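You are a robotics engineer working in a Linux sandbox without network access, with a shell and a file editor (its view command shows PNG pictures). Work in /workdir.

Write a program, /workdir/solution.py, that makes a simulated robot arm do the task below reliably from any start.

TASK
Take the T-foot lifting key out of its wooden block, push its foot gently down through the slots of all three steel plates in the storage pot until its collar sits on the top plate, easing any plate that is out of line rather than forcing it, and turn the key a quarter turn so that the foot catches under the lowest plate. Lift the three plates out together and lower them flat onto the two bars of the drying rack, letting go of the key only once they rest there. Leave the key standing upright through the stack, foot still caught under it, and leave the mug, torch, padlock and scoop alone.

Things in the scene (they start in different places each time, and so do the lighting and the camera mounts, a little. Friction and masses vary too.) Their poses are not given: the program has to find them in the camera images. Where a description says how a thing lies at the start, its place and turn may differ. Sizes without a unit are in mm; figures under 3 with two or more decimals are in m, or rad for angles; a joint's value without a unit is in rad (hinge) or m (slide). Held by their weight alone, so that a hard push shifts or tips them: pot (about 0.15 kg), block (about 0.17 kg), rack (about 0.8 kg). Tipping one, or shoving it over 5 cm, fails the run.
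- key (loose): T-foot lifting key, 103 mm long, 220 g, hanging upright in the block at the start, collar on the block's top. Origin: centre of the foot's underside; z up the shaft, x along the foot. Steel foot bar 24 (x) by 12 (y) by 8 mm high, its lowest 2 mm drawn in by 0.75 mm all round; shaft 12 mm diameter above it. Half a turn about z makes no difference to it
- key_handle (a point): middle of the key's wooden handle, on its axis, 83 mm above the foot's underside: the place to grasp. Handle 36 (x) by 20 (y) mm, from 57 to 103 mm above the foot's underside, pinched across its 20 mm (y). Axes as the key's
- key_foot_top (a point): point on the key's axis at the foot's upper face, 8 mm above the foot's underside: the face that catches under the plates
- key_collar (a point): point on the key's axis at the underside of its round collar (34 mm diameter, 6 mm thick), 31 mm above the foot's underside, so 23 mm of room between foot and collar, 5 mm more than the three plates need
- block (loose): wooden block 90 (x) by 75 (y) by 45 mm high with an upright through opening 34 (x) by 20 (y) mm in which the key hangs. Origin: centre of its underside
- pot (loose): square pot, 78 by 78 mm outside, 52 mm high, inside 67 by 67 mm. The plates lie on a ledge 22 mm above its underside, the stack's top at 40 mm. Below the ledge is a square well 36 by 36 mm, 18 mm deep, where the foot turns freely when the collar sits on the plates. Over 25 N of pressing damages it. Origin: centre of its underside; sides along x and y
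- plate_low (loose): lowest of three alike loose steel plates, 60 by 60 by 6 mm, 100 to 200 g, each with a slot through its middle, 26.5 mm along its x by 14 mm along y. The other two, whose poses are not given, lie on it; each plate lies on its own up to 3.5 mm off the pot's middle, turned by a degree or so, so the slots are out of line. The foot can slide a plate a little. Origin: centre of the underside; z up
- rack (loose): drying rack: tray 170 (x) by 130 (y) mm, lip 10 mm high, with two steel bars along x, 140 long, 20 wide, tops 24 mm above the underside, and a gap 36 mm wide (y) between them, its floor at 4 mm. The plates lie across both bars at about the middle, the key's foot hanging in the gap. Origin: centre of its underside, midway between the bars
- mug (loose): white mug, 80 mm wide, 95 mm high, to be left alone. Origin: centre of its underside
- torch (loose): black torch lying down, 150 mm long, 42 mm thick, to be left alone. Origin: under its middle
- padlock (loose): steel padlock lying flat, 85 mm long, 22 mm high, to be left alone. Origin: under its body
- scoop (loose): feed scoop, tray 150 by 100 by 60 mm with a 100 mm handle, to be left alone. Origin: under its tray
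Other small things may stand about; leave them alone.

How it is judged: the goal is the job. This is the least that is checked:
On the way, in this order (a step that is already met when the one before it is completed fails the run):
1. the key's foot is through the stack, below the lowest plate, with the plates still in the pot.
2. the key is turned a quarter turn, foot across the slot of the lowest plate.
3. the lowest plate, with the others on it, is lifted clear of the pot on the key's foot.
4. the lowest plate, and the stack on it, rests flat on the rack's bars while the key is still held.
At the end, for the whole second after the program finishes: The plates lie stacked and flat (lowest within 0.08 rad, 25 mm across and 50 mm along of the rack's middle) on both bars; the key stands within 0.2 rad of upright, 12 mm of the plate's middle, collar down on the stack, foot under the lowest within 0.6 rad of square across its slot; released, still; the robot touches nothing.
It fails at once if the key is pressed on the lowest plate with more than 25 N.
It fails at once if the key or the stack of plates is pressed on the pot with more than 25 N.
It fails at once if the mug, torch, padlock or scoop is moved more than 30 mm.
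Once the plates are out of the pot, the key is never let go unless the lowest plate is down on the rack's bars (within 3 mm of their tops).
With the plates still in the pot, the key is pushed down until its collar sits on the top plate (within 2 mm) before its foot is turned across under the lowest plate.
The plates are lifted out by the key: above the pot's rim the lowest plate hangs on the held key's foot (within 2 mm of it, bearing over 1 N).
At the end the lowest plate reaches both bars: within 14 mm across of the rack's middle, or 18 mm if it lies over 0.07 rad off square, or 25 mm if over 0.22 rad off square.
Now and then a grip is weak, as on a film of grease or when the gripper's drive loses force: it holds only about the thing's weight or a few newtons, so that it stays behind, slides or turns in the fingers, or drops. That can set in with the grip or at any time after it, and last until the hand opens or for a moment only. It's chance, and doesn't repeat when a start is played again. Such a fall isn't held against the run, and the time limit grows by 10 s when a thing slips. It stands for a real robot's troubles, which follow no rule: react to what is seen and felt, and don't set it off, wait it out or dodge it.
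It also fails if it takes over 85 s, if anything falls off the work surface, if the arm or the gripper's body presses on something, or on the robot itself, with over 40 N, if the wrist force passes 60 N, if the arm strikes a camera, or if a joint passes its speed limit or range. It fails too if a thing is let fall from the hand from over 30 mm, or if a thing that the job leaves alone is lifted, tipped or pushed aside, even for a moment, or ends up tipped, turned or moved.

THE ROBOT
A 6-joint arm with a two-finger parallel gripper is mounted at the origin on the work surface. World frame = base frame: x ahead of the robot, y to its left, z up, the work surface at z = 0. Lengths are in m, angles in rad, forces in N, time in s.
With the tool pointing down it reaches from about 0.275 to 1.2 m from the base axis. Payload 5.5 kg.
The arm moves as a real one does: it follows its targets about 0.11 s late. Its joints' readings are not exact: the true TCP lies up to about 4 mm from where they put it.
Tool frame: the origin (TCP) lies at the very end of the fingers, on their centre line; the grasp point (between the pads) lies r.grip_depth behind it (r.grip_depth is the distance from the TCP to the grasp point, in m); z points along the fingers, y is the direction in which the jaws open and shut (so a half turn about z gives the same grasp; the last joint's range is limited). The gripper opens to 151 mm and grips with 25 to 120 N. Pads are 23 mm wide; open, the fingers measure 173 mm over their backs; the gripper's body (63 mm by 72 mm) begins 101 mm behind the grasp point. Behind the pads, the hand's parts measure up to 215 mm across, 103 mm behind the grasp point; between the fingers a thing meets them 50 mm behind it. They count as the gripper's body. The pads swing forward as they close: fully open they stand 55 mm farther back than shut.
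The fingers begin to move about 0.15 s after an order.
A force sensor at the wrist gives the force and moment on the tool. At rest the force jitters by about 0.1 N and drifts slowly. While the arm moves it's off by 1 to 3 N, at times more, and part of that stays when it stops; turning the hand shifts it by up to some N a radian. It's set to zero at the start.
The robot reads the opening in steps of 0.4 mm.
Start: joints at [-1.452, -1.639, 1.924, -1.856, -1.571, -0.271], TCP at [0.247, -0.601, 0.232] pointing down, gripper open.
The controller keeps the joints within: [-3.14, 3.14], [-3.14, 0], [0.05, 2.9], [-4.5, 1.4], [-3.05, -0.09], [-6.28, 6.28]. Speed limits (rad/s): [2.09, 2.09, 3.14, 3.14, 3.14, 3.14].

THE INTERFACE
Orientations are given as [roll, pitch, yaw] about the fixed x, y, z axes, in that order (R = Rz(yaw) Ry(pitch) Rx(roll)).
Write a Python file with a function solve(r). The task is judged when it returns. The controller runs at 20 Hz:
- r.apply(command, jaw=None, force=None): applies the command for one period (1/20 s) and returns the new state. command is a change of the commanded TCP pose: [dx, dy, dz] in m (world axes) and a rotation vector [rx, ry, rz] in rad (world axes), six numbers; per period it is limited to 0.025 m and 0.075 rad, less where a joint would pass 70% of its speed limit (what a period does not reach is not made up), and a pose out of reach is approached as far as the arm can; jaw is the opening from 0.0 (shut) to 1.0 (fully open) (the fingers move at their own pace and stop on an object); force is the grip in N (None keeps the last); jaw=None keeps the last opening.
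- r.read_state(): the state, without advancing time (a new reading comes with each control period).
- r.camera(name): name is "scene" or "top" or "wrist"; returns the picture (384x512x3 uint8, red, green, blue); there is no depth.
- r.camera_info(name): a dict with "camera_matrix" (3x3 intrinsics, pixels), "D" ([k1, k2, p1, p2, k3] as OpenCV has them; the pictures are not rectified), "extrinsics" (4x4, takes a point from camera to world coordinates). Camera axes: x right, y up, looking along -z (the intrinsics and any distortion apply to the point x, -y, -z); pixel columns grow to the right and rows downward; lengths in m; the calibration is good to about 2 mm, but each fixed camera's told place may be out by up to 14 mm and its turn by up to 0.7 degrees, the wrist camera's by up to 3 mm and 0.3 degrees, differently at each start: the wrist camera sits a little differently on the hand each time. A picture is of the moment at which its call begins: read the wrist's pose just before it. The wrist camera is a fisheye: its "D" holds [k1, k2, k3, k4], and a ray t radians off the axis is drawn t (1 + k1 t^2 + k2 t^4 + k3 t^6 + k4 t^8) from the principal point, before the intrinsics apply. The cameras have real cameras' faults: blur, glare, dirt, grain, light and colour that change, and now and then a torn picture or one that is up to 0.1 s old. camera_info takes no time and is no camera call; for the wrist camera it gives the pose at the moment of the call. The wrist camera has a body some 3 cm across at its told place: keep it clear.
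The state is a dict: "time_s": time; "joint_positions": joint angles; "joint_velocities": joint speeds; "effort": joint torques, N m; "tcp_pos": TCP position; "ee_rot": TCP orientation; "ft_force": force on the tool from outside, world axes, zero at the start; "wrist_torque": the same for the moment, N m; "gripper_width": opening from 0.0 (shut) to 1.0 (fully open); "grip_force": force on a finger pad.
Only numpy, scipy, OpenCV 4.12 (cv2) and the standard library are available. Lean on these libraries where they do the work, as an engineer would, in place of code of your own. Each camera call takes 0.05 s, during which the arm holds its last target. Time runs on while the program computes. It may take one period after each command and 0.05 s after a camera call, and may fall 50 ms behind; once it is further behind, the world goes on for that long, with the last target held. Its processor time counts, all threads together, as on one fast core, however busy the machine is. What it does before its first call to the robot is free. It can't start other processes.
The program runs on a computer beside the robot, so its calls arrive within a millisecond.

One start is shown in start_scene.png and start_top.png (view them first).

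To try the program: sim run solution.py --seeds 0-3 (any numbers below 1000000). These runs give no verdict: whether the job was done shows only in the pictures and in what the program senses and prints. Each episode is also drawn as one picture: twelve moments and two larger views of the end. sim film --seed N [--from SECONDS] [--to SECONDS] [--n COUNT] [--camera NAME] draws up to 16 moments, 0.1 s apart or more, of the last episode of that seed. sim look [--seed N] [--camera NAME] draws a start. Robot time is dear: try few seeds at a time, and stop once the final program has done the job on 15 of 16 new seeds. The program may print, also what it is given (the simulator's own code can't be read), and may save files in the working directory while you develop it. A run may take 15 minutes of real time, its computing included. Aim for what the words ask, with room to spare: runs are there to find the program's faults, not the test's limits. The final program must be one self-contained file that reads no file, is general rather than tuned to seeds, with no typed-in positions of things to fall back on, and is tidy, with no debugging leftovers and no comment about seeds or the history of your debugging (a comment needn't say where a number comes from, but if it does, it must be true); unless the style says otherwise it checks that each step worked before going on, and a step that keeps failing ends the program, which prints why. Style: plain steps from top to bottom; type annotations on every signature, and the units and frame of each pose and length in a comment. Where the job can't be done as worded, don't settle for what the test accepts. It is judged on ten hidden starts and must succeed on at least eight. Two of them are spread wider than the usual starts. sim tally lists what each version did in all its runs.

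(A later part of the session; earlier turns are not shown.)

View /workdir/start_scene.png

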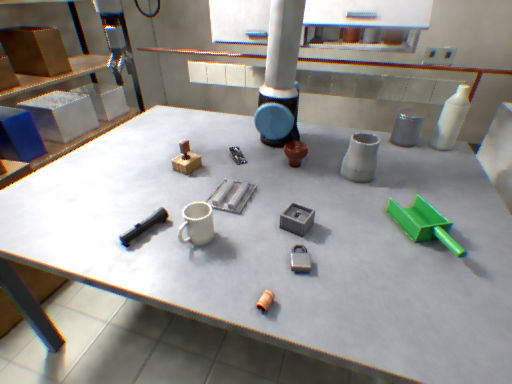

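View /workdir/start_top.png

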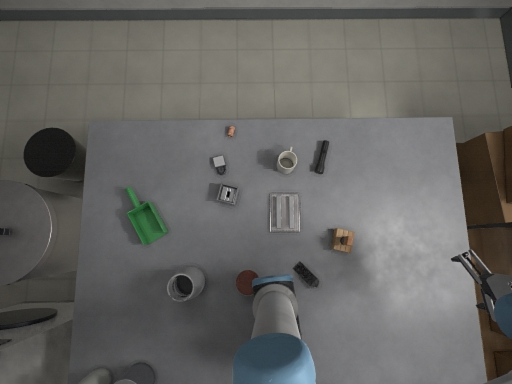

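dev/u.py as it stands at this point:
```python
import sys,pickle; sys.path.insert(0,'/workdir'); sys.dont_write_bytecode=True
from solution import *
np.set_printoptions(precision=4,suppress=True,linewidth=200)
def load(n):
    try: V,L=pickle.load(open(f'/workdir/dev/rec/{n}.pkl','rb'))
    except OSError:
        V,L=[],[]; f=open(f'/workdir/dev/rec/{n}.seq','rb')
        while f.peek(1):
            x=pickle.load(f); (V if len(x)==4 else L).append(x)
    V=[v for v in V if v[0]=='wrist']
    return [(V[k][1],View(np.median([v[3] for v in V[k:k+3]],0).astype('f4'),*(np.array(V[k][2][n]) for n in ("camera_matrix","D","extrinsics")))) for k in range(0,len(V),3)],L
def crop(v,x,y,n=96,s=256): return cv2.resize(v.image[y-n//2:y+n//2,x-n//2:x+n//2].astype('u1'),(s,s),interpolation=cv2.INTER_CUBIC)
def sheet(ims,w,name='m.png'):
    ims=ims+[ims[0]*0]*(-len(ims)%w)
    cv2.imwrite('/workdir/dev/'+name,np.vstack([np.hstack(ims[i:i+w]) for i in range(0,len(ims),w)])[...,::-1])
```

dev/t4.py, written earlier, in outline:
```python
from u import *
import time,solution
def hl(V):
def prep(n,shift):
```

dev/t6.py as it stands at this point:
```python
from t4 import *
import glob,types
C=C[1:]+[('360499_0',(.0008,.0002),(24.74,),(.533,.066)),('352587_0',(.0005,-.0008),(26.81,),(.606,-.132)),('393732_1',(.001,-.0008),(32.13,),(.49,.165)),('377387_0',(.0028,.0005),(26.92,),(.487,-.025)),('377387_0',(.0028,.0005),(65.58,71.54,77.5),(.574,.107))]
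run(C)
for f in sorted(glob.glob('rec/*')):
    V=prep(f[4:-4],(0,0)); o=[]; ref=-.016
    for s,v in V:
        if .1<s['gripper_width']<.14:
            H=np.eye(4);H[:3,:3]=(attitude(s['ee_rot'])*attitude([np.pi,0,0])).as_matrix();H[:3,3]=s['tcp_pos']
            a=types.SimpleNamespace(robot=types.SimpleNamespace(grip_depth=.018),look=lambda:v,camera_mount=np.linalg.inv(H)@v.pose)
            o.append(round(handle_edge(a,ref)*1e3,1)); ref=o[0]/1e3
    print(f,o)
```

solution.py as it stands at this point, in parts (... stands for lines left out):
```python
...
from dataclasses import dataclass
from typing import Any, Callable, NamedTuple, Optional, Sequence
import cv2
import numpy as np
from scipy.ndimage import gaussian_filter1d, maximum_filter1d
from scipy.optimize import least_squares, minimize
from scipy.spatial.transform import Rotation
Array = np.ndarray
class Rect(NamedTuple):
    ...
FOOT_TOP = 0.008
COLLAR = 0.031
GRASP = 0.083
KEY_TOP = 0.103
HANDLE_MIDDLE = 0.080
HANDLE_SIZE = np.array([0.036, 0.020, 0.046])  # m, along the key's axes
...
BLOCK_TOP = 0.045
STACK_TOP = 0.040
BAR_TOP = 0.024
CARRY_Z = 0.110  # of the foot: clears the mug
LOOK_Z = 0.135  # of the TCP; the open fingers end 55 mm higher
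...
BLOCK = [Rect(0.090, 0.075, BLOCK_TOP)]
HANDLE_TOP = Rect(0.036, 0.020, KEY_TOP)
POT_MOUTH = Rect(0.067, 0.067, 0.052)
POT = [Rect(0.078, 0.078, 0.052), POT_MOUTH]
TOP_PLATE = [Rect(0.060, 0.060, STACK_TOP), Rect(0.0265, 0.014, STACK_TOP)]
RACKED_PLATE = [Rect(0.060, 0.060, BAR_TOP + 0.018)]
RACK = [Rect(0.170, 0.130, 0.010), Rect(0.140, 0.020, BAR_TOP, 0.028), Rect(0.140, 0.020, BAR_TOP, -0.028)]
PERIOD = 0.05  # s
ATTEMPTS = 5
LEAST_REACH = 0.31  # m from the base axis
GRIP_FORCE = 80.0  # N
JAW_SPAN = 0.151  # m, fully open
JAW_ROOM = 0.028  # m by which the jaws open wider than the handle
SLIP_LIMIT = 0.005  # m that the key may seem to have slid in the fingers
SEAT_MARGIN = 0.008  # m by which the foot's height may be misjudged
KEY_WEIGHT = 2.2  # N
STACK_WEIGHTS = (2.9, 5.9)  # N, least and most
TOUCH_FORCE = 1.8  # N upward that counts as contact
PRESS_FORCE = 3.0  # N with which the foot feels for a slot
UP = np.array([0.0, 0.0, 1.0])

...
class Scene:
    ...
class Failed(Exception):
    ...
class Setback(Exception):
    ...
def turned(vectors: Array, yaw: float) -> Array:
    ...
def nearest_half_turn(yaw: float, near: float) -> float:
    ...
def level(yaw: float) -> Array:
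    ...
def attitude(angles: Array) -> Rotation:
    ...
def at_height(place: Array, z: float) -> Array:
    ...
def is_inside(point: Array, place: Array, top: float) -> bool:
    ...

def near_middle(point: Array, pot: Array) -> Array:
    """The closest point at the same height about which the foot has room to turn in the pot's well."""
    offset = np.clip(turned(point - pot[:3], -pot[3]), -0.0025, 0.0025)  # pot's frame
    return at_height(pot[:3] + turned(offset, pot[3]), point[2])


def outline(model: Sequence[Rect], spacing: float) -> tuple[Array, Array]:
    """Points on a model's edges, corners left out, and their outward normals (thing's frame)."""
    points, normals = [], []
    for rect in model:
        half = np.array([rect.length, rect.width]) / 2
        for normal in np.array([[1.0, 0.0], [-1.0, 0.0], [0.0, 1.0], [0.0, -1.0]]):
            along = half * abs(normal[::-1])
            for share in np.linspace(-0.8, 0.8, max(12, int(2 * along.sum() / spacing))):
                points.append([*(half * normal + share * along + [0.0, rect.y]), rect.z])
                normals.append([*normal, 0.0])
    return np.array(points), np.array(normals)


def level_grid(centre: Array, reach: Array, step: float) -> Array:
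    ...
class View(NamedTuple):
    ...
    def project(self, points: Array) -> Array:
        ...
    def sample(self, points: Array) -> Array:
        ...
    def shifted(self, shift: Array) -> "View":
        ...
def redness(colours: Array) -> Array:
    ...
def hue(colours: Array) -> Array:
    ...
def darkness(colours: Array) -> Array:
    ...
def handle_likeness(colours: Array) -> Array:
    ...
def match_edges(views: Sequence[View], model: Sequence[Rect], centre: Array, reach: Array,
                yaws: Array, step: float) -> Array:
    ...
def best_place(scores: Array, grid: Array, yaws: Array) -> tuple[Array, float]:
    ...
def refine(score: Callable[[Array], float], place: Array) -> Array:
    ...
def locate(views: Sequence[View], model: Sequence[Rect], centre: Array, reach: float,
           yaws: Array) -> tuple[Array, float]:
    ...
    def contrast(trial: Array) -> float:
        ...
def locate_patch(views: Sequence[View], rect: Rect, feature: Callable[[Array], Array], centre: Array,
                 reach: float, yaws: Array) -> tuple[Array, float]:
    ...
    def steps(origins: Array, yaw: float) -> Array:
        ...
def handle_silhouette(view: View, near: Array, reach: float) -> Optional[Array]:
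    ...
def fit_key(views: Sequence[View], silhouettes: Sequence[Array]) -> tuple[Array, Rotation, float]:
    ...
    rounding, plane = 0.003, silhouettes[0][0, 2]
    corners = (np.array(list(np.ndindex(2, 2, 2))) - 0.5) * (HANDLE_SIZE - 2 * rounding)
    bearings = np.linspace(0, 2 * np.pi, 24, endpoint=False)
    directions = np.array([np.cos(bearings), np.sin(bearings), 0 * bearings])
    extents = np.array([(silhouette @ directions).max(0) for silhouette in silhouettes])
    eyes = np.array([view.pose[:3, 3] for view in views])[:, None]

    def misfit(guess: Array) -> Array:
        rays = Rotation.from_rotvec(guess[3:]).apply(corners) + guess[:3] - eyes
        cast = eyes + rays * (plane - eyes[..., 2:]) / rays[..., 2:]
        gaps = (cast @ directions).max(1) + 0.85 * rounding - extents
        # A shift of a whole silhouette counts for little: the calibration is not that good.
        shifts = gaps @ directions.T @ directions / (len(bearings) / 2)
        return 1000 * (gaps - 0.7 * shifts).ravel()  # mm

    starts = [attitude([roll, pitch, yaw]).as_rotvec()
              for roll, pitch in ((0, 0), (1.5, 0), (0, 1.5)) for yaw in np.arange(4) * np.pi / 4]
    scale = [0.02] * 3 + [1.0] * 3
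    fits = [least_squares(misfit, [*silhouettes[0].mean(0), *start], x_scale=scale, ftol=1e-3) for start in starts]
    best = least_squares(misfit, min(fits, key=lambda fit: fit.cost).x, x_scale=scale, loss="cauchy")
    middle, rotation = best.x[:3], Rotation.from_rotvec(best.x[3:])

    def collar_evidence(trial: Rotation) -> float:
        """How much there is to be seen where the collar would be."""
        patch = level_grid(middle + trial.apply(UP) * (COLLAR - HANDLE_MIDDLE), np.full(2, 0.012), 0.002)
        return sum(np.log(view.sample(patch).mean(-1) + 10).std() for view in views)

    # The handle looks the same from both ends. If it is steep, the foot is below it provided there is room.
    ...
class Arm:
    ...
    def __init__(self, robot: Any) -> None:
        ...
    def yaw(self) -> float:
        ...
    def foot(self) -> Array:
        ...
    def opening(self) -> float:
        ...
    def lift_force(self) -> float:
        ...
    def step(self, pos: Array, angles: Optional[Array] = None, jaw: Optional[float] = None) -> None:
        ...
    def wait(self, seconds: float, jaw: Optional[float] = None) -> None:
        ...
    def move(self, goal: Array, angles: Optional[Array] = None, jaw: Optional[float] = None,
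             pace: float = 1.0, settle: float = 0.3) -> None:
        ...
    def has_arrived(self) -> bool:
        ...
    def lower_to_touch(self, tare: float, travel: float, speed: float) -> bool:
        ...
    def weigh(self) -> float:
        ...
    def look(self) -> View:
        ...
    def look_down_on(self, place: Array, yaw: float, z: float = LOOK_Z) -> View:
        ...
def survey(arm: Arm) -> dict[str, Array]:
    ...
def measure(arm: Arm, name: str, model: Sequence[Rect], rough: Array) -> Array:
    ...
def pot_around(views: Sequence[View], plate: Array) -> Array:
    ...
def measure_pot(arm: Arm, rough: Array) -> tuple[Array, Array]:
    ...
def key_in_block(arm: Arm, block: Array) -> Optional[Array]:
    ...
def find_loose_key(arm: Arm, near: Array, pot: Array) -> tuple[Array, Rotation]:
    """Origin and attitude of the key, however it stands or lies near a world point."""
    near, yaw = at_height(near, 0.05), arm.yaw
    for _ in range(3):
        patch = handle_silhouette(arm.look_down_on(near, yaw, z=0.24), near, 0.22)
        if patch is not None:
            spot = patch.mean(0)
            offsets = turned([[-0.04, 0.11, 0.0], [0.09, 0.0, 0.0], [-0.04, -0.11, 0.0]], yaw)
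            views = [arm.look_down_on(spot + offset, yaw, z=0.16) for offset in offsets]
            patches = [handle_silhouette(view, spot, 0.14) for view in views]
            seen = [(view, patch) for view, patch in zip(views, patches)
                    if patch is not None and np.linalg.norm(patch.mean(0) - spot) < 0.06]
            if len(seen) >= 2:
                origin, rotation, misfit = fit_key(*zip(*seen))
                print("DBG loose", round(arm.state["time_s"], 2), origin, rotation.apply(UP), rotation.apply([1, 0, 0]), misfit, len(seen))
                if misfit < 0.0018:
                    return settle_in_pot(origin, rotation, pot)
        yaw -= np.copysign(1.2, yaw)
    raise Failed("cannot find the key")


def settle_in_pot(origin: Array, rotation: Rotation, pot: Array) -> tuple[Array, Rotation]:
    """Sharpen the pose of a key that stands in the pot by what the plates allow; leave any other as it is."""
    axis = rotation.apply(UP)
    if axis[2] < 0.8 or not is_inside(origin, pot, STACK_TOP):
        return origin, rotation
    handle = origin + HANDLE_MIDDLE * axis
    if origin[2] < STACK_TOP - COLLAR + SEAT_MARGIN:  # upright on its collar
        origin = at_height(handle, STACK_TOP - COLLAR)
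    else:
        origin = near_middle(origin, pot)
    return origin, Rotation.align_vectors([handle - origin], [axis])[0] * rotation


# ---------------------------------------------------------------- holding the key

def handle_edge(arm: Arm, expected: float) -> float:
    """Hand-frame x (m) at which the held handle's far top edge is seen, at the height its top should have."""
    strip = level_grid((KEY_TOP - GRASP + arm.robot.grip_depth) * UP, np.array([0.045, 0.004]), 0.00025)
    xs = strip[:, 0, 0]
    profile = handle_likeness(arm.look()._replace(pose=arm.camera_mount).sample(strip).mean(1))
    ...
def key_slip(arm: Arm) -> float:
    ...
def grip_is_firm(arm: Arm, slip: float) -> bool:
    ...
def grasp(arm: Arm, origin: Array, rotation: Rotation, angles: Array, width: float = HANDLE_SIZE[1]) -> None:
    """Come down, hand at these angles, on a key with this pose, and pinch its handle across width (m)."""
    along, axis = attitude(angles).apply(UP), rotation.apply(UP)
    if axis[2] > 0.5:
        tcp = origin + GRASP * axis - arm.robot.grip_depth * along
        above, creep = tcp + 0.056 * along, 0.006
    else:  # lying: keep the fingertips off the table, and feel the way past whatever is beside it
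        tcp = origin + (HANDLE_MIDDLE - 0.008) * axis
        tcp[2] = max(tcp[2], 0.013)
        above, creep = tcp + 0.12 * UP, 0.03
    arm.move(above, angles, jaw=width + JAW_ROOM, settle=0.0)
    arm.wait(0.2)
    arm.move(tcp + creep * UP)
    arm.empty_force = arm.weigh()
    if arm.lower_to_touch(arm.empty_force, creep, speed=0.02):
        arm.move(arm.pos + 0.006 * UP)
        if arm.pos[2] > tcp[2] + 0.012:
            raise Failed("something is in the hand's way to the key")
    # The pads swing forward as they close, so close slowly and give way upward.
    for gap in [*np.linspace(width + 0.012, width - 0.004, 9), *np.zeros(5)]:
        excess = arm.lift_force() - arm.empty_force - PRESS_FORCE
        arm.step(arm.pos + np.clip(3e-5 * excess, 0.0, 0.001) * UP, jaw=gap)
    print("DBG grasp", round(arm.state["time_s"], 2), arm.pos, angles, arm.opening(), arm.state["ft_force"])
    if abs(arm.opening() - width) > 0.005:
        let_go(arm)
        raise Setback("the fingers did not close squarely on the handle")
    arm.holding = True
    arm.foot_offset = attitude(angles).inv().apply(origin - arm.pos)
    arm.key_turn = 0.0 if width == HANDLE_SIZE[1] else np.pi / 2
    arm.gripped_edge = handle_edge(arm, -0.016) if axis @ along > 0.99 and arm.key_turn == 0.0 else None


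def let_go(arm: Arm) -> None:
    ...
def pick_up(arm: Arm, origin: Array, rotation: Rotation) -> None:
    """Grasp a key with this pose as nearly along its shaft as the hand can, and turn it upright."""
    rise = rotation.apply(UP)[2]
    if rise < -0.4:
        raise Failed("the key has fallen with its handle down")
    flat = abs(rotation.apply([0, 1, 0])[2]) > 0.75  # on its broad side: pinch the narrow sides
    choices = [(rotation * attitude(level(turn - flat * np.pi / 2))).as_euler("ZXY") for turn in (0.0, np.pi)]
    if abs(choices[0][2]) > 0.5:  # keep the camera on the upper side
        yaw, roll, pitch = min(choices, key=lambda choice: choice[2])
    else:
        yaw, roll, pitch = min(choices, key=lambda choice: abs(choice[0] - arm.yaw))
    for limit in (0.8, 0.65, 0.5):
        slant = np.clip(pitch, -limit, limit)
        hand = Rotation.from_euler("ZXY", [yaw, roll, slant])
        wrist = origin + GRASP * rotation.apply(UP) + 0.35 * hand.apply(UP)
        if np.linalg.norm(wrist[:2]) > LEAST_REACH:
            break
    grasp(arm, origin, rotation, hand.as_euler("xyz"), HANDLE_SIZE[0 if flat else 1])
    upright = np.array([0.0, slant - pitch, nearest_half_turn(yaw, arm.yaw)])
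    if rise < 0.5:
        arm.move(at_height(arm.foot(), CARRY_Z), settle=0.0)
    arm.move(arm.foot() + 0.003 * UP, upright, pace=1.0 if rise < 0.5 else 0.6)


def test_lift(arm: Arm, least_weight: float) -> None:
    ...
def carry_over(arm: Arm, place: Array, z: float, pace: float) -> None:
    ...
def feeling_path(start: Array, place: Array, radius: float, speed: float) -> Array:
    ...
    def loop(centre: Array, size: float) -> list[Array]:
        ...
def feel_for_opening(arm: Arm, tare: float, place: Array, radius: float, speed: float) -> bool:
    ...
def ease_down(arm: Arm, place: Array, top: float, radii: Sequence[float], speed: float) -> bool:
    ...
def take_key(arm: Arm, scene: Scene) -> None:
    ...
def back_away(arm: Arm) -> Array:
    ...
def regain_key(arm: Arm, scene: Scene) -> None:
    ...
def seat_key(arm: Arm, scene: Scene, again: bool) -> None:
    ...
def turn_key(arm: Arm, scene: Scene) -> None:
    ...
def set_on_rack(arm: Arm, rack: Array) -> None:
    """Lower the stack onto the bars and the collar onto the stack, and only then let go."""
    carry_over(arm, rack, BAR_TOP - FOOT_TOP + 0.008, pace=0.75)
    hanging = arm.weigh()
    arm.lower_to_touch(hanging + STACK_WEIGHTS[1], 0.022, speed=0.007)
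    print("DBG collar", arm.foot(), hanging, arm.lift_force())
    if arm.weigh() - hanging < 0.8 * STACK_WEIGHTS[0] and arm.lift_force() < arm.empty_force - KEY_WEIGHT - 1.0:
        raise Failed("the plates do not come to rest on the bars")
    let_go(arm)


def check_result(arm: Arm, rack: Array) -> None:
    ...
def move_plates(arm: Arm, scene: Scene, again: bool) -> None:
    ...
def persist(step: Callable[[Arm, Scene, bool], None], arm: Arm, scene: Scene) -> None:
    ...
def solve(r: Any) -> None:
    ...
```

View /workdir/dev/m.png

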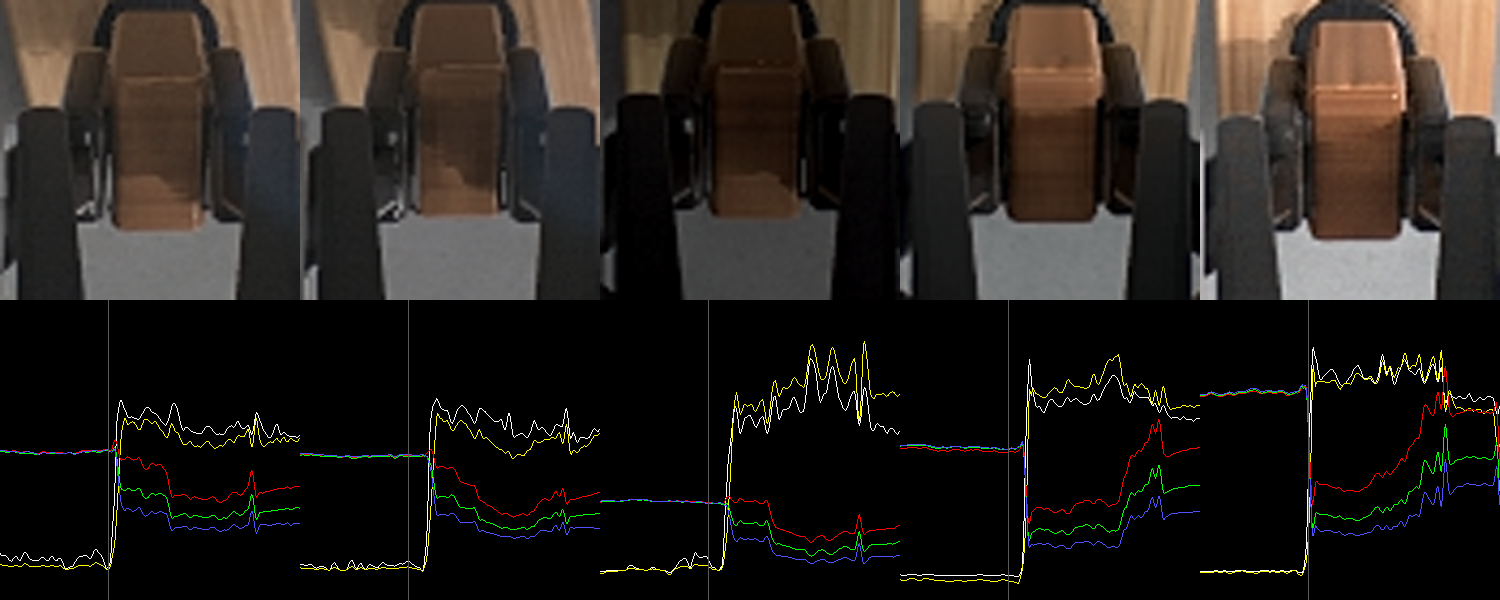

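```bash
cd /workdir; mk(){ cat solution.py dev/rec.txt dev/inj.txt > dev/run.py; echo "PLAN=$1" >> dev/run.py; }
mk "{376245:(('move_plates','carry_over'),32,8,24),388343:(('move_plates','carry_over'),8,8,24),360499:(('seat_key','carry_over'),9,8,24),371909:(('seat_key','carry_over'),24,8,24)}"
sim run dev/run.py --seeds 2-5 | grep -v "survey\|printed\|DBG plate\|edge"
```

```text
seed 2: ran (57.15 s, 1.15 s of it while the program computed)
  peaks (forces smoothed over 0.04 s; joint_speed as a share of its limit): {'wrist_N': 9.69, 'joint_speed': 0.6}
    rec 376245_2
    DBG rack [ 0.5162 -0.158  -0.0049 -0.3648] 0.8989813923835754
    DBG block [ 0.603  -0.0071 -0.0053 -0.1302] 0.9335387349128723
    DBG key [ 0.6035 -0.0072  0.0143 -0.085 ] 0.5345181974510979
    DBG grasp 16.97 [ 0.6035 -0.0072  0.0792] [ 0.     0.    -0.085] 0.01767340848806366 [-0.2677  0.2255  5.4496]
    DBG load 2.368608717033174
    DBG stall 23.07 [ 2.1987 -0.0165 33.4   ]
    DBG stall 23.67 [ 2.1987 -0.0165 31.588 ]
    DBG stall 25.82 [ 1.8816  1.5426 27.2854]
    DBG stall 29.57 [1.1538 0.1329 8.5754]
    DBG load 6.439172291187656
    INJECT (('move_plates', 'carry_over'), 32, 8, 24) 35.5667 [0.4571 0.0264 0.1746]
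    Setback at 36.2 s: the key has slipped out of the fingers.
    DBG loose 41.47 [ 0.5053 -0.0623  0.0069] [0.194  0.5918 0.7824] [-0.941   0.3376 -0.022 ] 0.0009368257007664964 3
    DBG rack [ 0.516  -0.1588 -0.0051 -0.3424] 0.8814691305160522
    DBG grasp 46.38 [ 0.5179 -0.0238  0.0578] [-0.6721 -0.022  -0.3445] 0.016966472148541117 [-0.3756  0.6188  0.8843]
    DBG collar [ 0.516  -0.1588  0.0149] -6.166298285020971 3.895442313261174
    DBG final [-0.0003  0.0014  0.0217] 0.8635709398075063 [-0.0009  0.0078  0.0011] 0.7745384573936462 -0.04806073817953932
    Done: the plates lie on the rack with the key standing through them.
seed 3: ran (54.39 s, 1.04 s of it while the program computed)
  peaks (forces smoothed over 0.04 s; joint_speed as a share of its limit): {'wrist_N': 14.31, 'joint_speed': 0.54}
    rec 388343_1
    DBG rack [ 0.4036  0.1413 -0.0038  0.0039] 0.9143034815788269
    DBG block [ 0.486  -0.1711 -0.0037 -0.4162] 0.9205842018127441
    DBG key [ 0.4861 -0.1704  0.0103 -0.4339] 0.18307966699270317
    DBG grasp 16.92 [ 0.4861 -0.1704  0.0792] [ 0.      0.     -0.4339] 0.01767340848806366 [-1.2158  0.6284  6.0501]
    DBG load 2.1868576423769985
    DBG stall 22.82 [ 0.9591  0.8821 33.4   ]
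    DBG stall 24.67 [ 2.2948  0.0066 27.6703]
    DBG stall 29.22 [2.8438 1.4961 8.6816]
    DBG load 8.18221931506614
    INJECT (('move_plates', 'carry_over'), 8, 8, 24) 34.0167 [ 0.4934 -0.027   0.1168]
    Setback at 34.6 s: the key has slipped out of the fingers.
    DBG loose 39.67 [ 0.4897 -0.0306  0.0171] [0.0383 0.0121 0.9992] [-0.0867  0.9962 -0.0088] 0.0011508843171841488 3
    DBG grasp 42.83 [ 0.4922 -0.0298  0.0826] [-0.0392 -0.0088 -1.4839] 0.016613003978779843 [-0.8823  0.815   8.7943]
    DBG load 7.018312599193268
    DBG collar [0.4036 0.1413 0.0187] -1.791222185948463 6.108288152377482
    DBG final [-0.0021 -0.0001  0.0254] 0.6031515737654859 [-0.0008  0.0063  0.0008] 0.8865740299224854 0.011925524886703237
    Done: the plates lie on the rack with the key standing through them.
seed 4: ran (50.56 s, 0.96 s of it while the program computed)
  peaks (forces smoothed over 0.04 s; joint_speed as a share of its limit): {'wrist_N': 13.28, 'joint_speed': 0.62}
    rec 360499_1
    DBG rack [ 0.5163 -0.2664 -0.0072 -0.035 ] 0.8657143712043762
    DBG block [ 0.5316  0.0681 -0.0099 -0.3621] 0.8973408341407776
    DBG key [ 0.5329  0.069   0.0095 -0.344 ] 0.5554737708370036
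    DBG grasp 17.14 [0.5329 0.069  0.0792] [ 0.     0.    -0.344] 0.01767340848806366 [-0.5296  0.1984  6.3248]
    DBG load 2.296031363714625
    INJECT (('seat_key', 'carry_over'), 9, 8, 24) 18.9917 [0.533  0.069  0.1493]
    Setback at 19.6 s: the key has slipped out of the fingers.
    DBG block [ 0.5326  0.0695 -0.0096 -0.3808] 0.895699679851532
    DBG key [ 0.5326  0.0732  0.0103 -0.3801] 0.5847197294844118
    DBG block [ 0.5327  0.0694 -0.0098 -0.3849] 0.902664840221405
    DBG key [ 0.5325  0.0734  0.008  -0.3538] 0.5484559355527935
    DBG grasp 24.59 [0.5325 0.0734 0.0792] [ 0.      0.     -0.3538] 0.01767340848806366 [-0.5457 -0.2313  6.3223]
    DBG load 2.527136893841837
    DBG stall 30.49 [ 0.0633 -0.0634 33.7   ]
    DBG stall 31.09 [ 0.0633 -0.0634 31.8879]
    DBG stall 35.99 [ 1.2783 -1.0857  9.0419]
    DBG load 6.531622502418653
    DBG collar [ 0.5163 -0.2664  0.0107] -6.293814601549856 6.188004076844379
    DBG final [ 0.0001 -0.0008  0.0214] 0.7952006484678861 [-0.0005  0.0023 -0.008 ] 0.7990684509277344 -0.008069247982854584
    Done: the plates lie on the rack with the key standing through them.
seed 5: stopped at 85.00 s: out of time (85.0 s, 1.0 s of it while the program computed)
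  peaks (forces smoothed over 0.04 s; joint_speed as a share of its limit): {'wrist_N': 14.27, 'joint_speed': 0.5}
    rec 371909_1
    DBG rack [ 0.486  -0.0691 -0.007  -0.2785] 0.8431788086891174
    DBG block [ 0.6484  0.2335 -0.0064 -0.2252] 0.9370718002319336
    DBG key [ 0.6499  0.2338  0.0137 -0.2114] 0.45335435552853204
    DBG grasp 17.31 [0.6499 0.2338 0.0791] [ 0.      0.     -0.2114] 0.01767340848806366 [-0.2056 -0.5144  5.0541]
    DBG load 2.3726371921279488
    INJECT (('seat_key', 'carry_over'), 24, 8, 24) 19.9083 [0.6291 0.1305 0.175 ]
    Setback at 20.5 s: the key has slipped out of the fingers.
    DBG loose 25.66 [ 0.6524 -0.0562  0.0229] [-0.6973 -0.7131 -0.073 ] [-0.7155  0.6864  0.1302] 0.0007684009712620492 3
    DBG grasp 31.32 [ 0.6022 -0.1076  0.018 ] [ 0.1863 -0.7913  0.673 ] 0.0303982625994695 [ 1.0264 -1.0514  6.584 ]
    Setback at 32.3 s: the fingers did not close squarely on the handle.
    DBG loose 38.92 [ 0.6521 -0.0607  0.0017] [-0.7167 -0.6668  0.2042] [-0.6485  0.745   0.1563] 0.0010361345132960335 3
    DBG grasp 44.25 [ 0.6005 -0.1087  0.0168] [ 0.2233 -0.7874  0.5567] 0.031105198938992044 [ 0.51   -1.0214  6.0286]
    DBG stall 51.0 [ 0.   0.  43.1]
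    DBG stall 54.25 [ 1.156   5.8478 41.1886]
    DBG stall 56.75 [-0.1761  6.7095 16.7695]
    DBG top plate [ 0.547  -0.2731 -0.0048 -0.3632] 0.9714354276657104
    DBG block [ 0.6435  0.2502 -0.0059 -0.1488] 0.8981177806854248
    DBG key [ 0.6408  0.2551  0.0068 -0.1444] 0.5181814122454953
    DBG grasp 65.95 [0.6408 0.2551 0.0791] [ 0.      0.     -0.1444] 0.01767340848806366 [-0.8413 -1.3485  5.2395]
    DBG load 2.6018100669952564
    DBG stall 73.05 [ 2.1071 -1.9366 33.7   ]
    DBG stall 79.45 [-0.415   0.3815  8.7294]
    DBG load 7.466333049688061
seed 2 drawn, picture: /workdir/pics/film_31_2.png
seed 3 drawn, picture: /workdir/pics/film_31_3.png
seed 4 drawn, picture: /workdir/pics/film_31_4.png
seed 5 drawn, picture: /workdir/pics/film_31_5.png
4 run
```

```bash
cd /workdir/dev; python3 -c "
from u import *
ims=[]
def at(V,t): return min(V,key=lambda x:abs(x[0]['time_s']-t))[1]
V,L=load('376245_2'); ims+=[crop(at(V,40.3),264,185,130,384),crop(V[-2][1],264,200,130,384),crop(V[-1][1],264,110,140,384)]
V,L=load('388343_1'); print([round(s['time_s'],1) for s,v in V]); ims+=[crop(at(V,38.4),264,185,130,384),crop(V[-4][1],264,200,130,384),crop(V[-3][1],264,200,130,384),crop(V[-2][1],264,200,130,384),crop(V[-1][1],264,110,140,384)]
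for c,j,s in L[::2]:
  if 42<s['time_s']<52: print(round(s['time_s'],2),(s['tcp_pos']*1e3).round(1),round(s['ee_rot'][2],2),s['ft_force'].round(1),round(s['gripper_width']*151,1),round(s['grip_force']))
V,L=load('371909_1'); ims+=[crop(at(V,24.4),264,185,130,384),crop(at(V,37.7),264,185,130,384)]
sheet(ims,4)
"; cd ..; sim film --seed 5 --from 43 --to 59 --n 12 --camera wrist
```

View /workdir/dev/m.png

```text
[2.7, 5.7, 9.7, 12.2, 13.9, 14.1, 16.9, 18.2, 19.6, 22.8, 24.7, 29.2, 33.5, 35.7, 37.0, 38.3, 39.7, 42.8, 45.5, 48.5, 52.8]
42.02 [492.2 -29.9  86. ] -1.48 [ 0.2 -0.1  0. ] 48.1 0
42.12 [492.2 -29.9  84. ] -1.48 [0.2 0.2 0.2] 48.1 0
42.23 [492.1 -29.8  82.4] -1.48 [ 0.1 -0.3 -0.5] 48.1 0
42.33 [492.1 -29.8  82. ] -1.48 [ 0. -0. -0.] 41.7 0
42.42 [492.2 -29.8  82. ] -1.48 [ 0.2 -0.1 -0.3] 28.3 0
42.52 [492.2 -29.8  82. ] -1.48 [ 0.2 -0.1 -0. ] 24.0 0
42.62 [492.4 -29.9  82.2] -1.48 [0.5 0.8 3.2] 20.1 9
42.73 [492.8 -30.1  82.6] -1.48 [-2.1  1.  10.3] 17.7 55
42.83 [492.8 -30.1  82.9] -1.48 [-0.9  0.8  8.8] 16.6 80
43.08 [492.4 -30.   83.1] -1.48 [ 1.3  0.8 -1.7] 16.3 80
43.17 [490.7 -30.1  84. ] -1.48 [-0.1 -0.1 -1.7] 16.3 80
43.27 [489.7 -30.4  85.1] -1.48 [-0.3 -0.2 -1.6] 16.3 80
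43.38 [489.5 -30.6  85.4] -1.48 [-0.1 -0.1 -2.1] 16.3 80
43.48 [489.5 -30.6  85.4] -1.48 [ 0.  -0.  -2.1] 16.3 80
43.58 [489.4 -30.6  85.6] -1.48 [ 0.1 -0.1 -2.2] 16.3 80
43.67 [489.5 -30.6  86.1] -1.48 [ 0.1 -0.  -2.3] 16.3 80
43.77 [489.5 -30.6  86.2] -1.48 [-0.  -0.1 -2.2] 16.3 80
43.88 [489.5 -30.6  86.2] -1.48 [-0.  -0.2 -2.3] 16.3 80
43.98 [489.5 -30.6  86.2] -1.48 [ 0.  -0.3 -2.1] 16.3 80
44.08 [489.5 -30.6  86.2] -1.47 [-0.  -0.3 -2.3] 16.3 80
44.17 [489.5 -30.6  86.2] -1.47 [ 0.1 -0.1 -2.2] 16.3 80
44.27 [489.5 -30.6  86.2] -1.47 [ 0.2  0.  -2.2] 16.3 80
44.38 [489.5 -30.6  86.2] -1.47 [ 0.  -0.2 -2.2] 16.3 80
44.48 [489.5 -30.5  86.3] -1.47 [ 0.  -0.  -2.3] 16.3 80
44.58 [489.4 -30.5  87.2] -1.47 [-0.   0.  -2.7] 16.3 80
44.67 [489.1 -30.4  89.1] -1.47 [-0.1  0.  -7.6] 16.3 81
44.77 [489.  -30.4  91.8] -1.47 [ 0.3  0.1 -6.8] 16.3 81
44.88 [489.1 -30.4  94.7] -1.47 [ 0.1 -0.2 -6.7] 16.3 81
44.98 [489.1 -30.4  96.8] -1.47 [-0.2 -0.2 -6.6] 16.3 81
45.08 [489.2 -30.4  97.7] -1.47 [-0.  -0.1 -6.6] 16.3 81
45.17 [489.1 -30.4  97.8] -1.47 [ 0.  -0.2 -6.8] 16.3 81
45.27 [489.1 -30.4  97.8] -1.47 [ 0.2 -0.  -7.1] 16.3 81
45.38 [489.1 -30.4  97.8] -1.47 [ 0.2  0.1 -7.1] 16.3 81
45.48 [489.1 -30.4  97.8] -1.47 [-0.  -0.1 -7.1] 16.3 81
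45.73 [489.  -30.3  98.3] -1.47 [ 0.3 -0.4 -8.2] 16.3 81
45.83 [488.8 -30.3 102.6] -1.47 [ 0.5 -0.  -8.3] 16.3 81
45.92 [488.8 -30.3 112.9] -1.47 [-0.4 -0.2 -7.8] 16.3 81
46.02 [489.  -30.3 127.8] -1.47 [ 0.1  0.1 -6.9] 16.3 81
46.12 [489.2 -30.4 144.4] -1.47 [-0.3  0.3 -7. ] 16.3 81
46.23 [489.4 -30.5 159.4] -1.47 [ 0.   0.1 -5.6] 16.3 81
46.33 [489.5 -30.6 169.9] -1.47 [-0.1  0.1 -5. ] 16.3 81
46.42 [489.4 -30.4 174.2] -1.47 [ 0.2 -0.4 -6.2] 16.3 81
46.52 [488.7 -29.3 174.9] -1.46 [ 0.2 -0.7 -7.1] 16.3 81
46.62 [487.3 -26.7 174.9] -1.44 [ 0.2 -0.7 -6.7] 16.3 81
46.73 [485.1 -22.4 174.9] -1.4 [ 0.2 -0.5 -6.7] 16.3 81
46.83 [482.2 -16.6 174.9] -1.35 [ 0.4 -0.1 -6.7] 16.3 81
46.92 [478.6  -9.3 174.9] -1.29 [ 0.5 -0.7 -6.7] 16.3 81
47.02 [474.3  -0.7 174.9] -1.22 [ 0.5 -0.7 -7. ] 16.3 81
47.12 [469.4   9.1 174.9] -1.13 [ 0.3 -0.6 -7.5] 16.3 81
47.23 [464.   19.8 174.9] -1.04 [ 0.4 -0.2 -6.1] 16.3 81
47.33 [458.3  31.2 174.9] -0.94 [-0.4 -0.  -6.8] 16.3 81
47.42 [452.3  43.2 175. ] -0.84 [-0.5  0.7 -6.8] 16.3 81
47.52 [446.2  55.3 175. ] -0.74 [ 0.   0.6 -7.7] 16.3 81
47.62 [440.1  67.5 175. ] -0.63 [-0.3 -0.7 -7.5] 16.3 81
47.73 [434.2  79.4 174.9] -0.53 [-0.1  0.3 -6.9] 16.3 81
47.83 [428.4  90.9 174.9] -0.43 [ 0.3 -0.2 -6.3] 16.3 81
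47.92 [423.  101.6 174.9] -0.34 [ 0.7  0.5 -6.9] 16.3 81
48.02 [418.1 111.4 174.9] -0.25 [-0.6  0.7 -7.1] 16.3 81
48.12 [413.8 120.  174.9] -0.18 [-0.9  0.5 -6.5] 16.3 81
48.23 [410.1 127.3 174.9] -0.12 [-0.3  0.6 -6.4] 16.3 81
48.33 [407.2 133.2 175. ] -0.07 [-0.3  0.9 -6.9] 16.3 81
48.42 [405.  137.5 174.9] -0.03 [ 0.   1.  -6.9] 16.3 81
48.52 [403.6 140.1 174.9] -0.01 [-0.4  0.7 -7. ] 16.3 81
48.77 [403.1 141.3 174.5] 0.0 [-0.2  0.1 -5.8] 16.3 81
48.88 [403.3 141.3 170.3] 0.0 [-0.1  0.1 -5.1] 16.3 81
48.98 [403.4 141.3 160. ] 0.0 [-0.1 -0.4 -5.9] 16.3 81
49.08 [403.4 141.3 145.1] 0.0 [-0.8 -0.2 -6.5] 16.3 81
49.17 [403.2 141.3 127.8] 0.0 [-0.2 -0.3 -7. ] 16.3 81
49.27 [403.  141.4 111.3] 0.0 [ 0.2  0.5 -7.1] 16.3 81
49.38 [402.8 141.4  98.3] 0.0 [-0.2  0.1 -7.9] 16.3 81
49.48 [402.6 141.4  91.2] 0.0 [-0.4  0.5 -7.9] 16.3 81
49.58 [402.9 141.4  89.4] 0.0 [-0.7 -0.  -1.8] 16.3 81
49.67 [403.2 141.3  89.3] 0.0 [-1.   0.2 -1.8] 16.3 81
49.77 [403.2 141.3  89.3] 0.0 [-1.2  0.2 -1.8] 16.3 81
49.88 [403.2 141.3  89.3] 0.0 [-1.4  0.2 -1.8] 16.3 81
49.98 [403.2 141.3  89.3] 0.0 [-1.2 -0.1 -1.9] 16.3 81
50.08 [403.3 141.3  88.9] 0.0 [-1.3 -0.2 -1.7] 16.3 81
50.17 [403.2 141.3  88.3] 0.0 [-1.2 -0.1 -1.9] 16.3 81
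50.27 [403.2 141.3  87.6] 0.0 [-1.3  0.  -1.9] 16.3 81
50.38 [403.2 141.3  86.9] 0.0 [-1.3  0.1 -1.9] 16.3 81
50.48 [403.2 141.3  86.2] 0.0 [-1.5  0.1 -1.6] 16.3 81
50.58 [403.2 141.3  85.4] 0.0 [-1.3  0.2 -1.7] 16.3 81
50.67 [403.4 141.4  84.9] 0.0 [-2.7  0.7  6.1] 16.3 83
50.77 [403.8 141.3  84.8] 0.0 [-3.6  0.7 10.4] 16.3 83
50.88 [404.  141.3  84.8] 0.0 [-3.8  0.7 11. ] 16.3 83
50.98 [404.  141.3  84.8] 0.0 [-4.   0.7 10.8] 16.3 83
51.08 [403.7 141.3  84.5] 0.0 [-0.6  0.3 -0.2] 22.6 0
51.17 [403.6 141.3  84.3] 0.0 [-0.5  0.   0.1] 38.5 0
51.27 [403.6 141.3  84.3] 0.0 [-0.2 -0.1 -0.1] 48.1 0
51.38 [403.6 141.3  84.3] 0.0 [-0.1 -0.1  0.2] 48.1 0
51.48 [403.4 141.3  85.1] 0.0 [-0.1  0.3 -1.4] 48.1 0
51.58 [403.1 141.3  92. ] 0.0 [-0.5  0.6 -1.8] 48.1 0
51.67 [403.3 141.3 107.2] 0.0 [-0.1 -0.3 -1. ] 48.1 0
51.77 [403.7 141.3 126. ] 0.0 [0.1 0.2 0.9] 48.1 0
51.88 [404.  141.3 141.3] 0.0 [ 0.2 -0.2  2.3] 48.1 0
51.98 [403.1 141.2 147.9] 0.0 [ 1.6 -0.2  1.3] 48.1 0
picture: /workdir/pics/part_1_5.png
```

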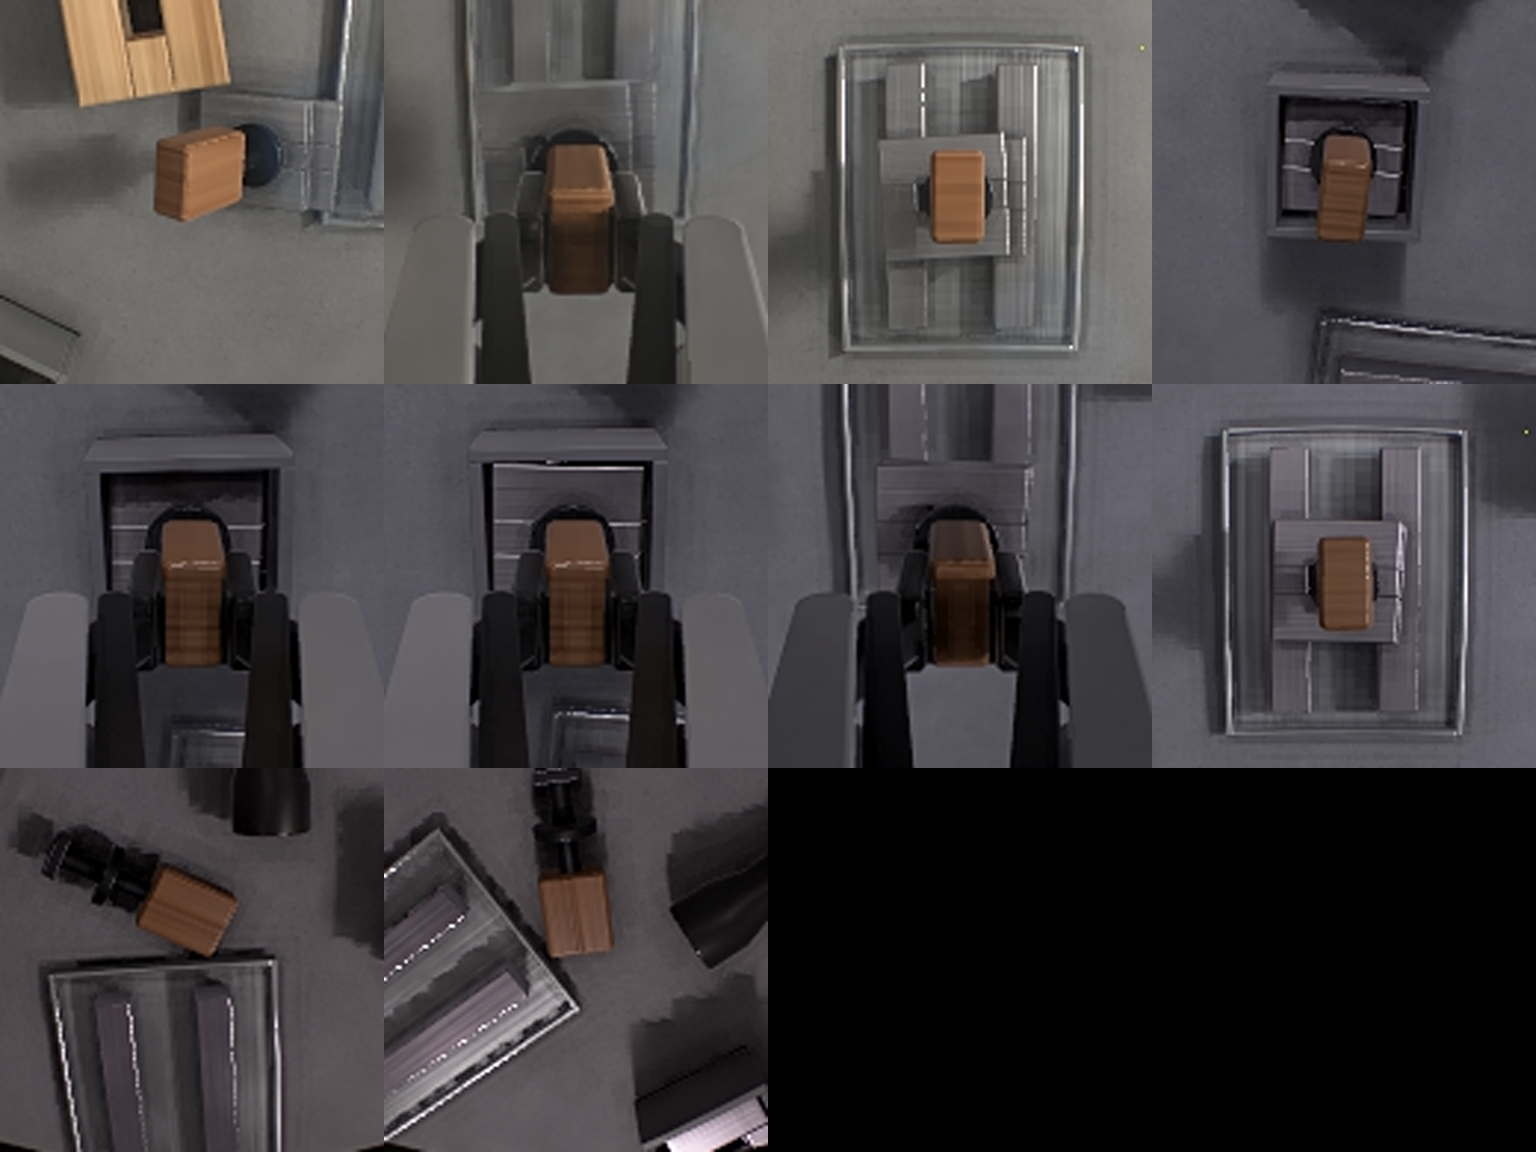

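```bash
cd /workdir; python3 - <<'E'
s=open('solution.py').read()
def rep(a,b):
    global s
    assert s.count(a)==1,a
    s=s.replace(a,b)
def cut(a,b,new):
    global s
    i=s.index(a); j=s.index(b,i); s=s[:i]+new+s[j:]
cut("    def misfit(guess","    def collar_evidence",'''    def errors(guess: Array) -> tuple[Array, Array]:
        """Misfit (mm) of a handle's [middle, rotation vector], split into the silhouettes' shifts and shapes."""
        rays = Rotation.from_rotvec(guess[3:]).apply(corners) + guess[:3] - eyes
        cast = eyes + rays * (plane - eyes[..., 2:]) / rays[..., 2:]
        gaps = 1000 * ((cast @ directions).max(1) + rounding - extents)
        shifts = gaps @ directions.T @ directions / (len(bearings) / 2)
        return shifts.ravel(), (gaps - shifts).ravel()

    def misfit(guess: Array) -> Array:
        shifts, shapes = errors(guess)
        return shapes + 0.3 * shifts

    # The attitude comes mostly from the shapes; the position then comes from triangulation alone.
    starts = [attitude([roll, pitch, yaw]).as_rotvec()
              for roll, pitch in ((0, 0), (1.5, 0), (0, 1.5)) for yaw in np.arange(4) * np.pi / 4]
    scale = [0.02] * 3 + [1.0] * 3
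    fits = [least_squares(misfit, [*silhouettes[0].mean(0), *start], x_scale=scale, ftol=1e-3) for start in starts]
    best = least_squares(misfit, min(fits, key=lambda fit: fit.cost).x, x_scale=scale, loss="cauchy")
    rotation = Rotation.from_rotvec(best.x[3:])
    middle = least_squares(lambda point: errors(np.r_[point, best.x[3:]])[0], best.x[:3]).x

''')
cut("def settle_in_pot","# ---------------------------------------------------------------- holding",'''def settle(origin: Array, rotation: Rotation, pot: Array) -> tuple[Array, Rotation]:
    """Sharpen the key's pose by what holds it up, if that is the table or the plates in the pot."""
    axis = rotation.apply(UP)
    handle = origin + HANDLE_MIDDLE * axis
    if abs(axis[2]) < 0.3 and handle[2] < 0.026:  # lying on its collar and one side of its handle
        flat = lies_flat(rotation)
        heading = np.arctan2(axis[1], axis[0])
        rotation = Rotation.from_euler("ZYZ", [heading, np.pi / 2 + 0.09 * flat, np.pi / 2 * flat])
        return at_height(handle, 0.012 if flat else 0.018) - HANDLE_MIDDLE * rotation.apply(UP), rotation
    if axis[2] < 0.8 or not is_inside(origin, pot, STACK_TOP):
        return origin, rotation
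    if origin[2] < STACK_TOP - COLLAR + SEAT_MARGIN:  # upright on its collar
        origin = at_height(handle, STACK_TOP - COLLAR)
    else:
        origin = near_middle(origin, pot)
    return origin, Rotation.align_vectors([handle - origin], [axis])[0] * rotation


''')
rep("return settle_in_pot(","return settle(")
rep('''def outline(''','''def lies_flat(rotation: Rotation) -> bool:
    """Whether a key with this attitude has a broad side of its handle up."""
    return bool(abs(rotation.apply([0.0, 1.0, 0.0])[2]) > 0.75)


def outline(''')
rep("flat = abs(rotation.apply([0, 1, 0])[2]) > 0.75  # on its broad side: pinch the narrow sides","flat = lies_flat(rotation)  # then only the narrow sides can be pinched")
rep("abs(arm.opening() - width) > 0.005","not -0.009 < arm.opening() - width < 0.004")
rep("BAR_TOP - FOOT_TOP + 0.008, pace","BAR_TOP - FOOT_TOP + 0.011, pace")
rep("STACK_WEIGHTS[1], 0.022,","STACK_WEIGHTS[1], 0.026,")
rep("SEAT_MARGIN = 0.008","SEAT_MARGIN = 0.009")
open('solution.py','w').write(s)
E
cd dev; cat > t6.py <<'E'
from t4 import *
C=C[1:]+[('360499_0',(.0008,.0002),(24.74,),(.533,.066)),('352587_0',(.0005,-.0008),(26.81,),(.606,-.132)),('393732_1',(.001,-.0008),(32.13,),(.49,.165)),('388343_1',(.0012,-.0001),(39.67,),(.49,-.03)),('377387_0',(.0028,.0005),(26.92,),(.487,-.025)),('371909_1',(.0025,.0018),(25.66,38.92),(.597,-.113)),('376245_2',(.0026,-.0021),(41.47,),(.52,-.02))]
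run(C)
E
python3 t6.py; cd ..;  mk(){ cat solution.py dev/rec.txt dev/inj.txt > dev/run.py; echo "PLAN=$1" >> dev/run.py; }
mk "{395538:(('seat_key','ease_down'),25,400,19.9),371909:(('seat_key','carry_over'),24,8,24)}"
sim run dev/run.py --seeds 5-6 | grep -v "survey\|printed\|DBG plate\|edge"
```

```text
376245_1 42.13 [ 0.5061 -0.0542  0.0026] [0.319  0.328  0.8892] [-0.6472  0.7608 -0.0485] 0.0006897331716670948 0.05417479099999989
376245_1 48.18 [ 0.5038 -0.0521  0.0013] [0.3416 0.3044 0.8892] [-0.6245  0.7805 -0.0273] 0.0005486545404533172 0.05092483000000003
360499_0 24.74 [0.5339 0.0578 0.0164] [-0.0166  0.1063  0.9942] [-0.9761  0.2138 -0.0392] 0.0016691254093150576 0.04220579599999996
352587_0 26.81 [ 0.5462 -0.1864  0.022 ] [0.7483 0.6632 0.0156] [ 0.015   0.0065 -0.9999] 0.0008701232942965085 0.050700069999999986
393732_1 32.13 [0.4896 0.1607 0.0088] [0.0009 0.064  0.998 ] [ 0.9541  0.2989 -0.02  ] 0.0007505868442413621 0.04802273800000023
388343_1 39.67 [ 0.4918 -0.0298  0.0089] [0.0201 0.0087 0.9998] [-0.0784  0.9969 -0.0071] 0.000929985667700185 0.05258075999999967
377387_0 26.92 [ 0.4908 -0.1074  0.0156] [-0.0513  0.9985 -0.0214] [ 0.9827  0.0467 -0.1791] 0.0007233306789404134 0.04566663800000015
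371909_1 25.66 [ 0.6528 -0.0563  0.0209] [-0.6972 -0.707  -0.1191] [-0.7168  0.6905  0.0971] 0.0006928442043686256 0.0585149119999997
371909_1 38.92 [ 0.6511 -0.0606 -0.015 ] [-0.684 -0.65   0.331] [-0.6536  0.7477  0.1176] 0.0008916355842433377 0.07190299800000055
376245_2 41.47 [ 0.5058 -0.0613  0.0016] [0.1923 0.5726 0.7969] [ 0.9422 -0.3347  0.0131] 0.0008492205457906231 0.05326292999999982
seed 5: ran (32.47 s, 1.02 s of it while the program computed)
  peaks (forces smoothed over 0.04 s; joint_speed as a share of its limit): {'wrist_N': 14.1, 'joint_speed': 0.5}
    rec 371909_2
    DBG rack [ 0.4862 -0.0692 -0.0073 -0.2782] 0.8389395475387573
    DBG block [ 0.6483  0.2335 -0.0064 -0.2254] 0.9367164373397827
    DBG key [ 0.6499  0.2338  0.0144 -0.2233] 0.4270431785292362
    DBG grasp 17.39 [0.6499 0.2338 0.0791] [ 0.      0.     -0.2233] 0.01767340848806366 [-0.6965 -0.3337  5.1691]
    DBG load 2.2824195309049347
    INJECT (('seat_key', 'carry_over'), 24, 8, 24) 19.9917 [0.629  0.1305 0.175 ]
    Setback at 20.6 s: the key has slipped out of the fingers.
    DBG loose 25.74 [ 0.6503 -0.0524  0.0002] [-0.354  -0.9303  0.0964] [ 0.9296 -0.3613 -0.0729] 0.001577655844760526 3
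    Stopped: something is in the hand's way to the key.
seed 6: ran (31.89 s, 0.99 s of it while the program computed)
  peaks (forces smoothed over 0.04 s; joint_speed as a share of its limit): {'wrist_N': 7.24, 'joint_speed': 0.59}
    rec 395538_1
    DBG rack [ 0.5804 -0.0565 -0.0016  0.3396] 0.9220998287200928
    DBG block [ 0.6307  0.1418 -0.0022 -0.5686] 0.9559356570243835
    DBG key [ 0.6313  0.1417  0.015  -0.6176] 0.28359065447671566
    DBG grasp 16.68 [0.6313 0.1417 0.0791] [ 0.      0.     -0.6176] 0.01767340848806366 [-1.0673  0.378   5.5976]
    DBG load 2.440125706718881
    INJECT (('seat_key', 'ease_down'), 25, 400, 19.9) 22.625 [ 0.6117 -0.3546  0.1052]
    DBG stall 24.02 [-2.0133  1.9917 31.3   ]
    Setback at 25.2 s: the grip gave way with the foot in the opening.
    DBG loose 30.38 [ 0.7181 -0.3955  0.094 ] [-0.474   0.1153 -0.873 ] [-0.7592  0.4487  0.4715] 0.0012044379895412589 3
    Stopped: the key has fallen with its handle down.
seed 5 drawn, picture: /workdir/pics/film_33_5.png
seed 6 drawn, picture: /workdir/pics/film_33_6.png
2 run
```

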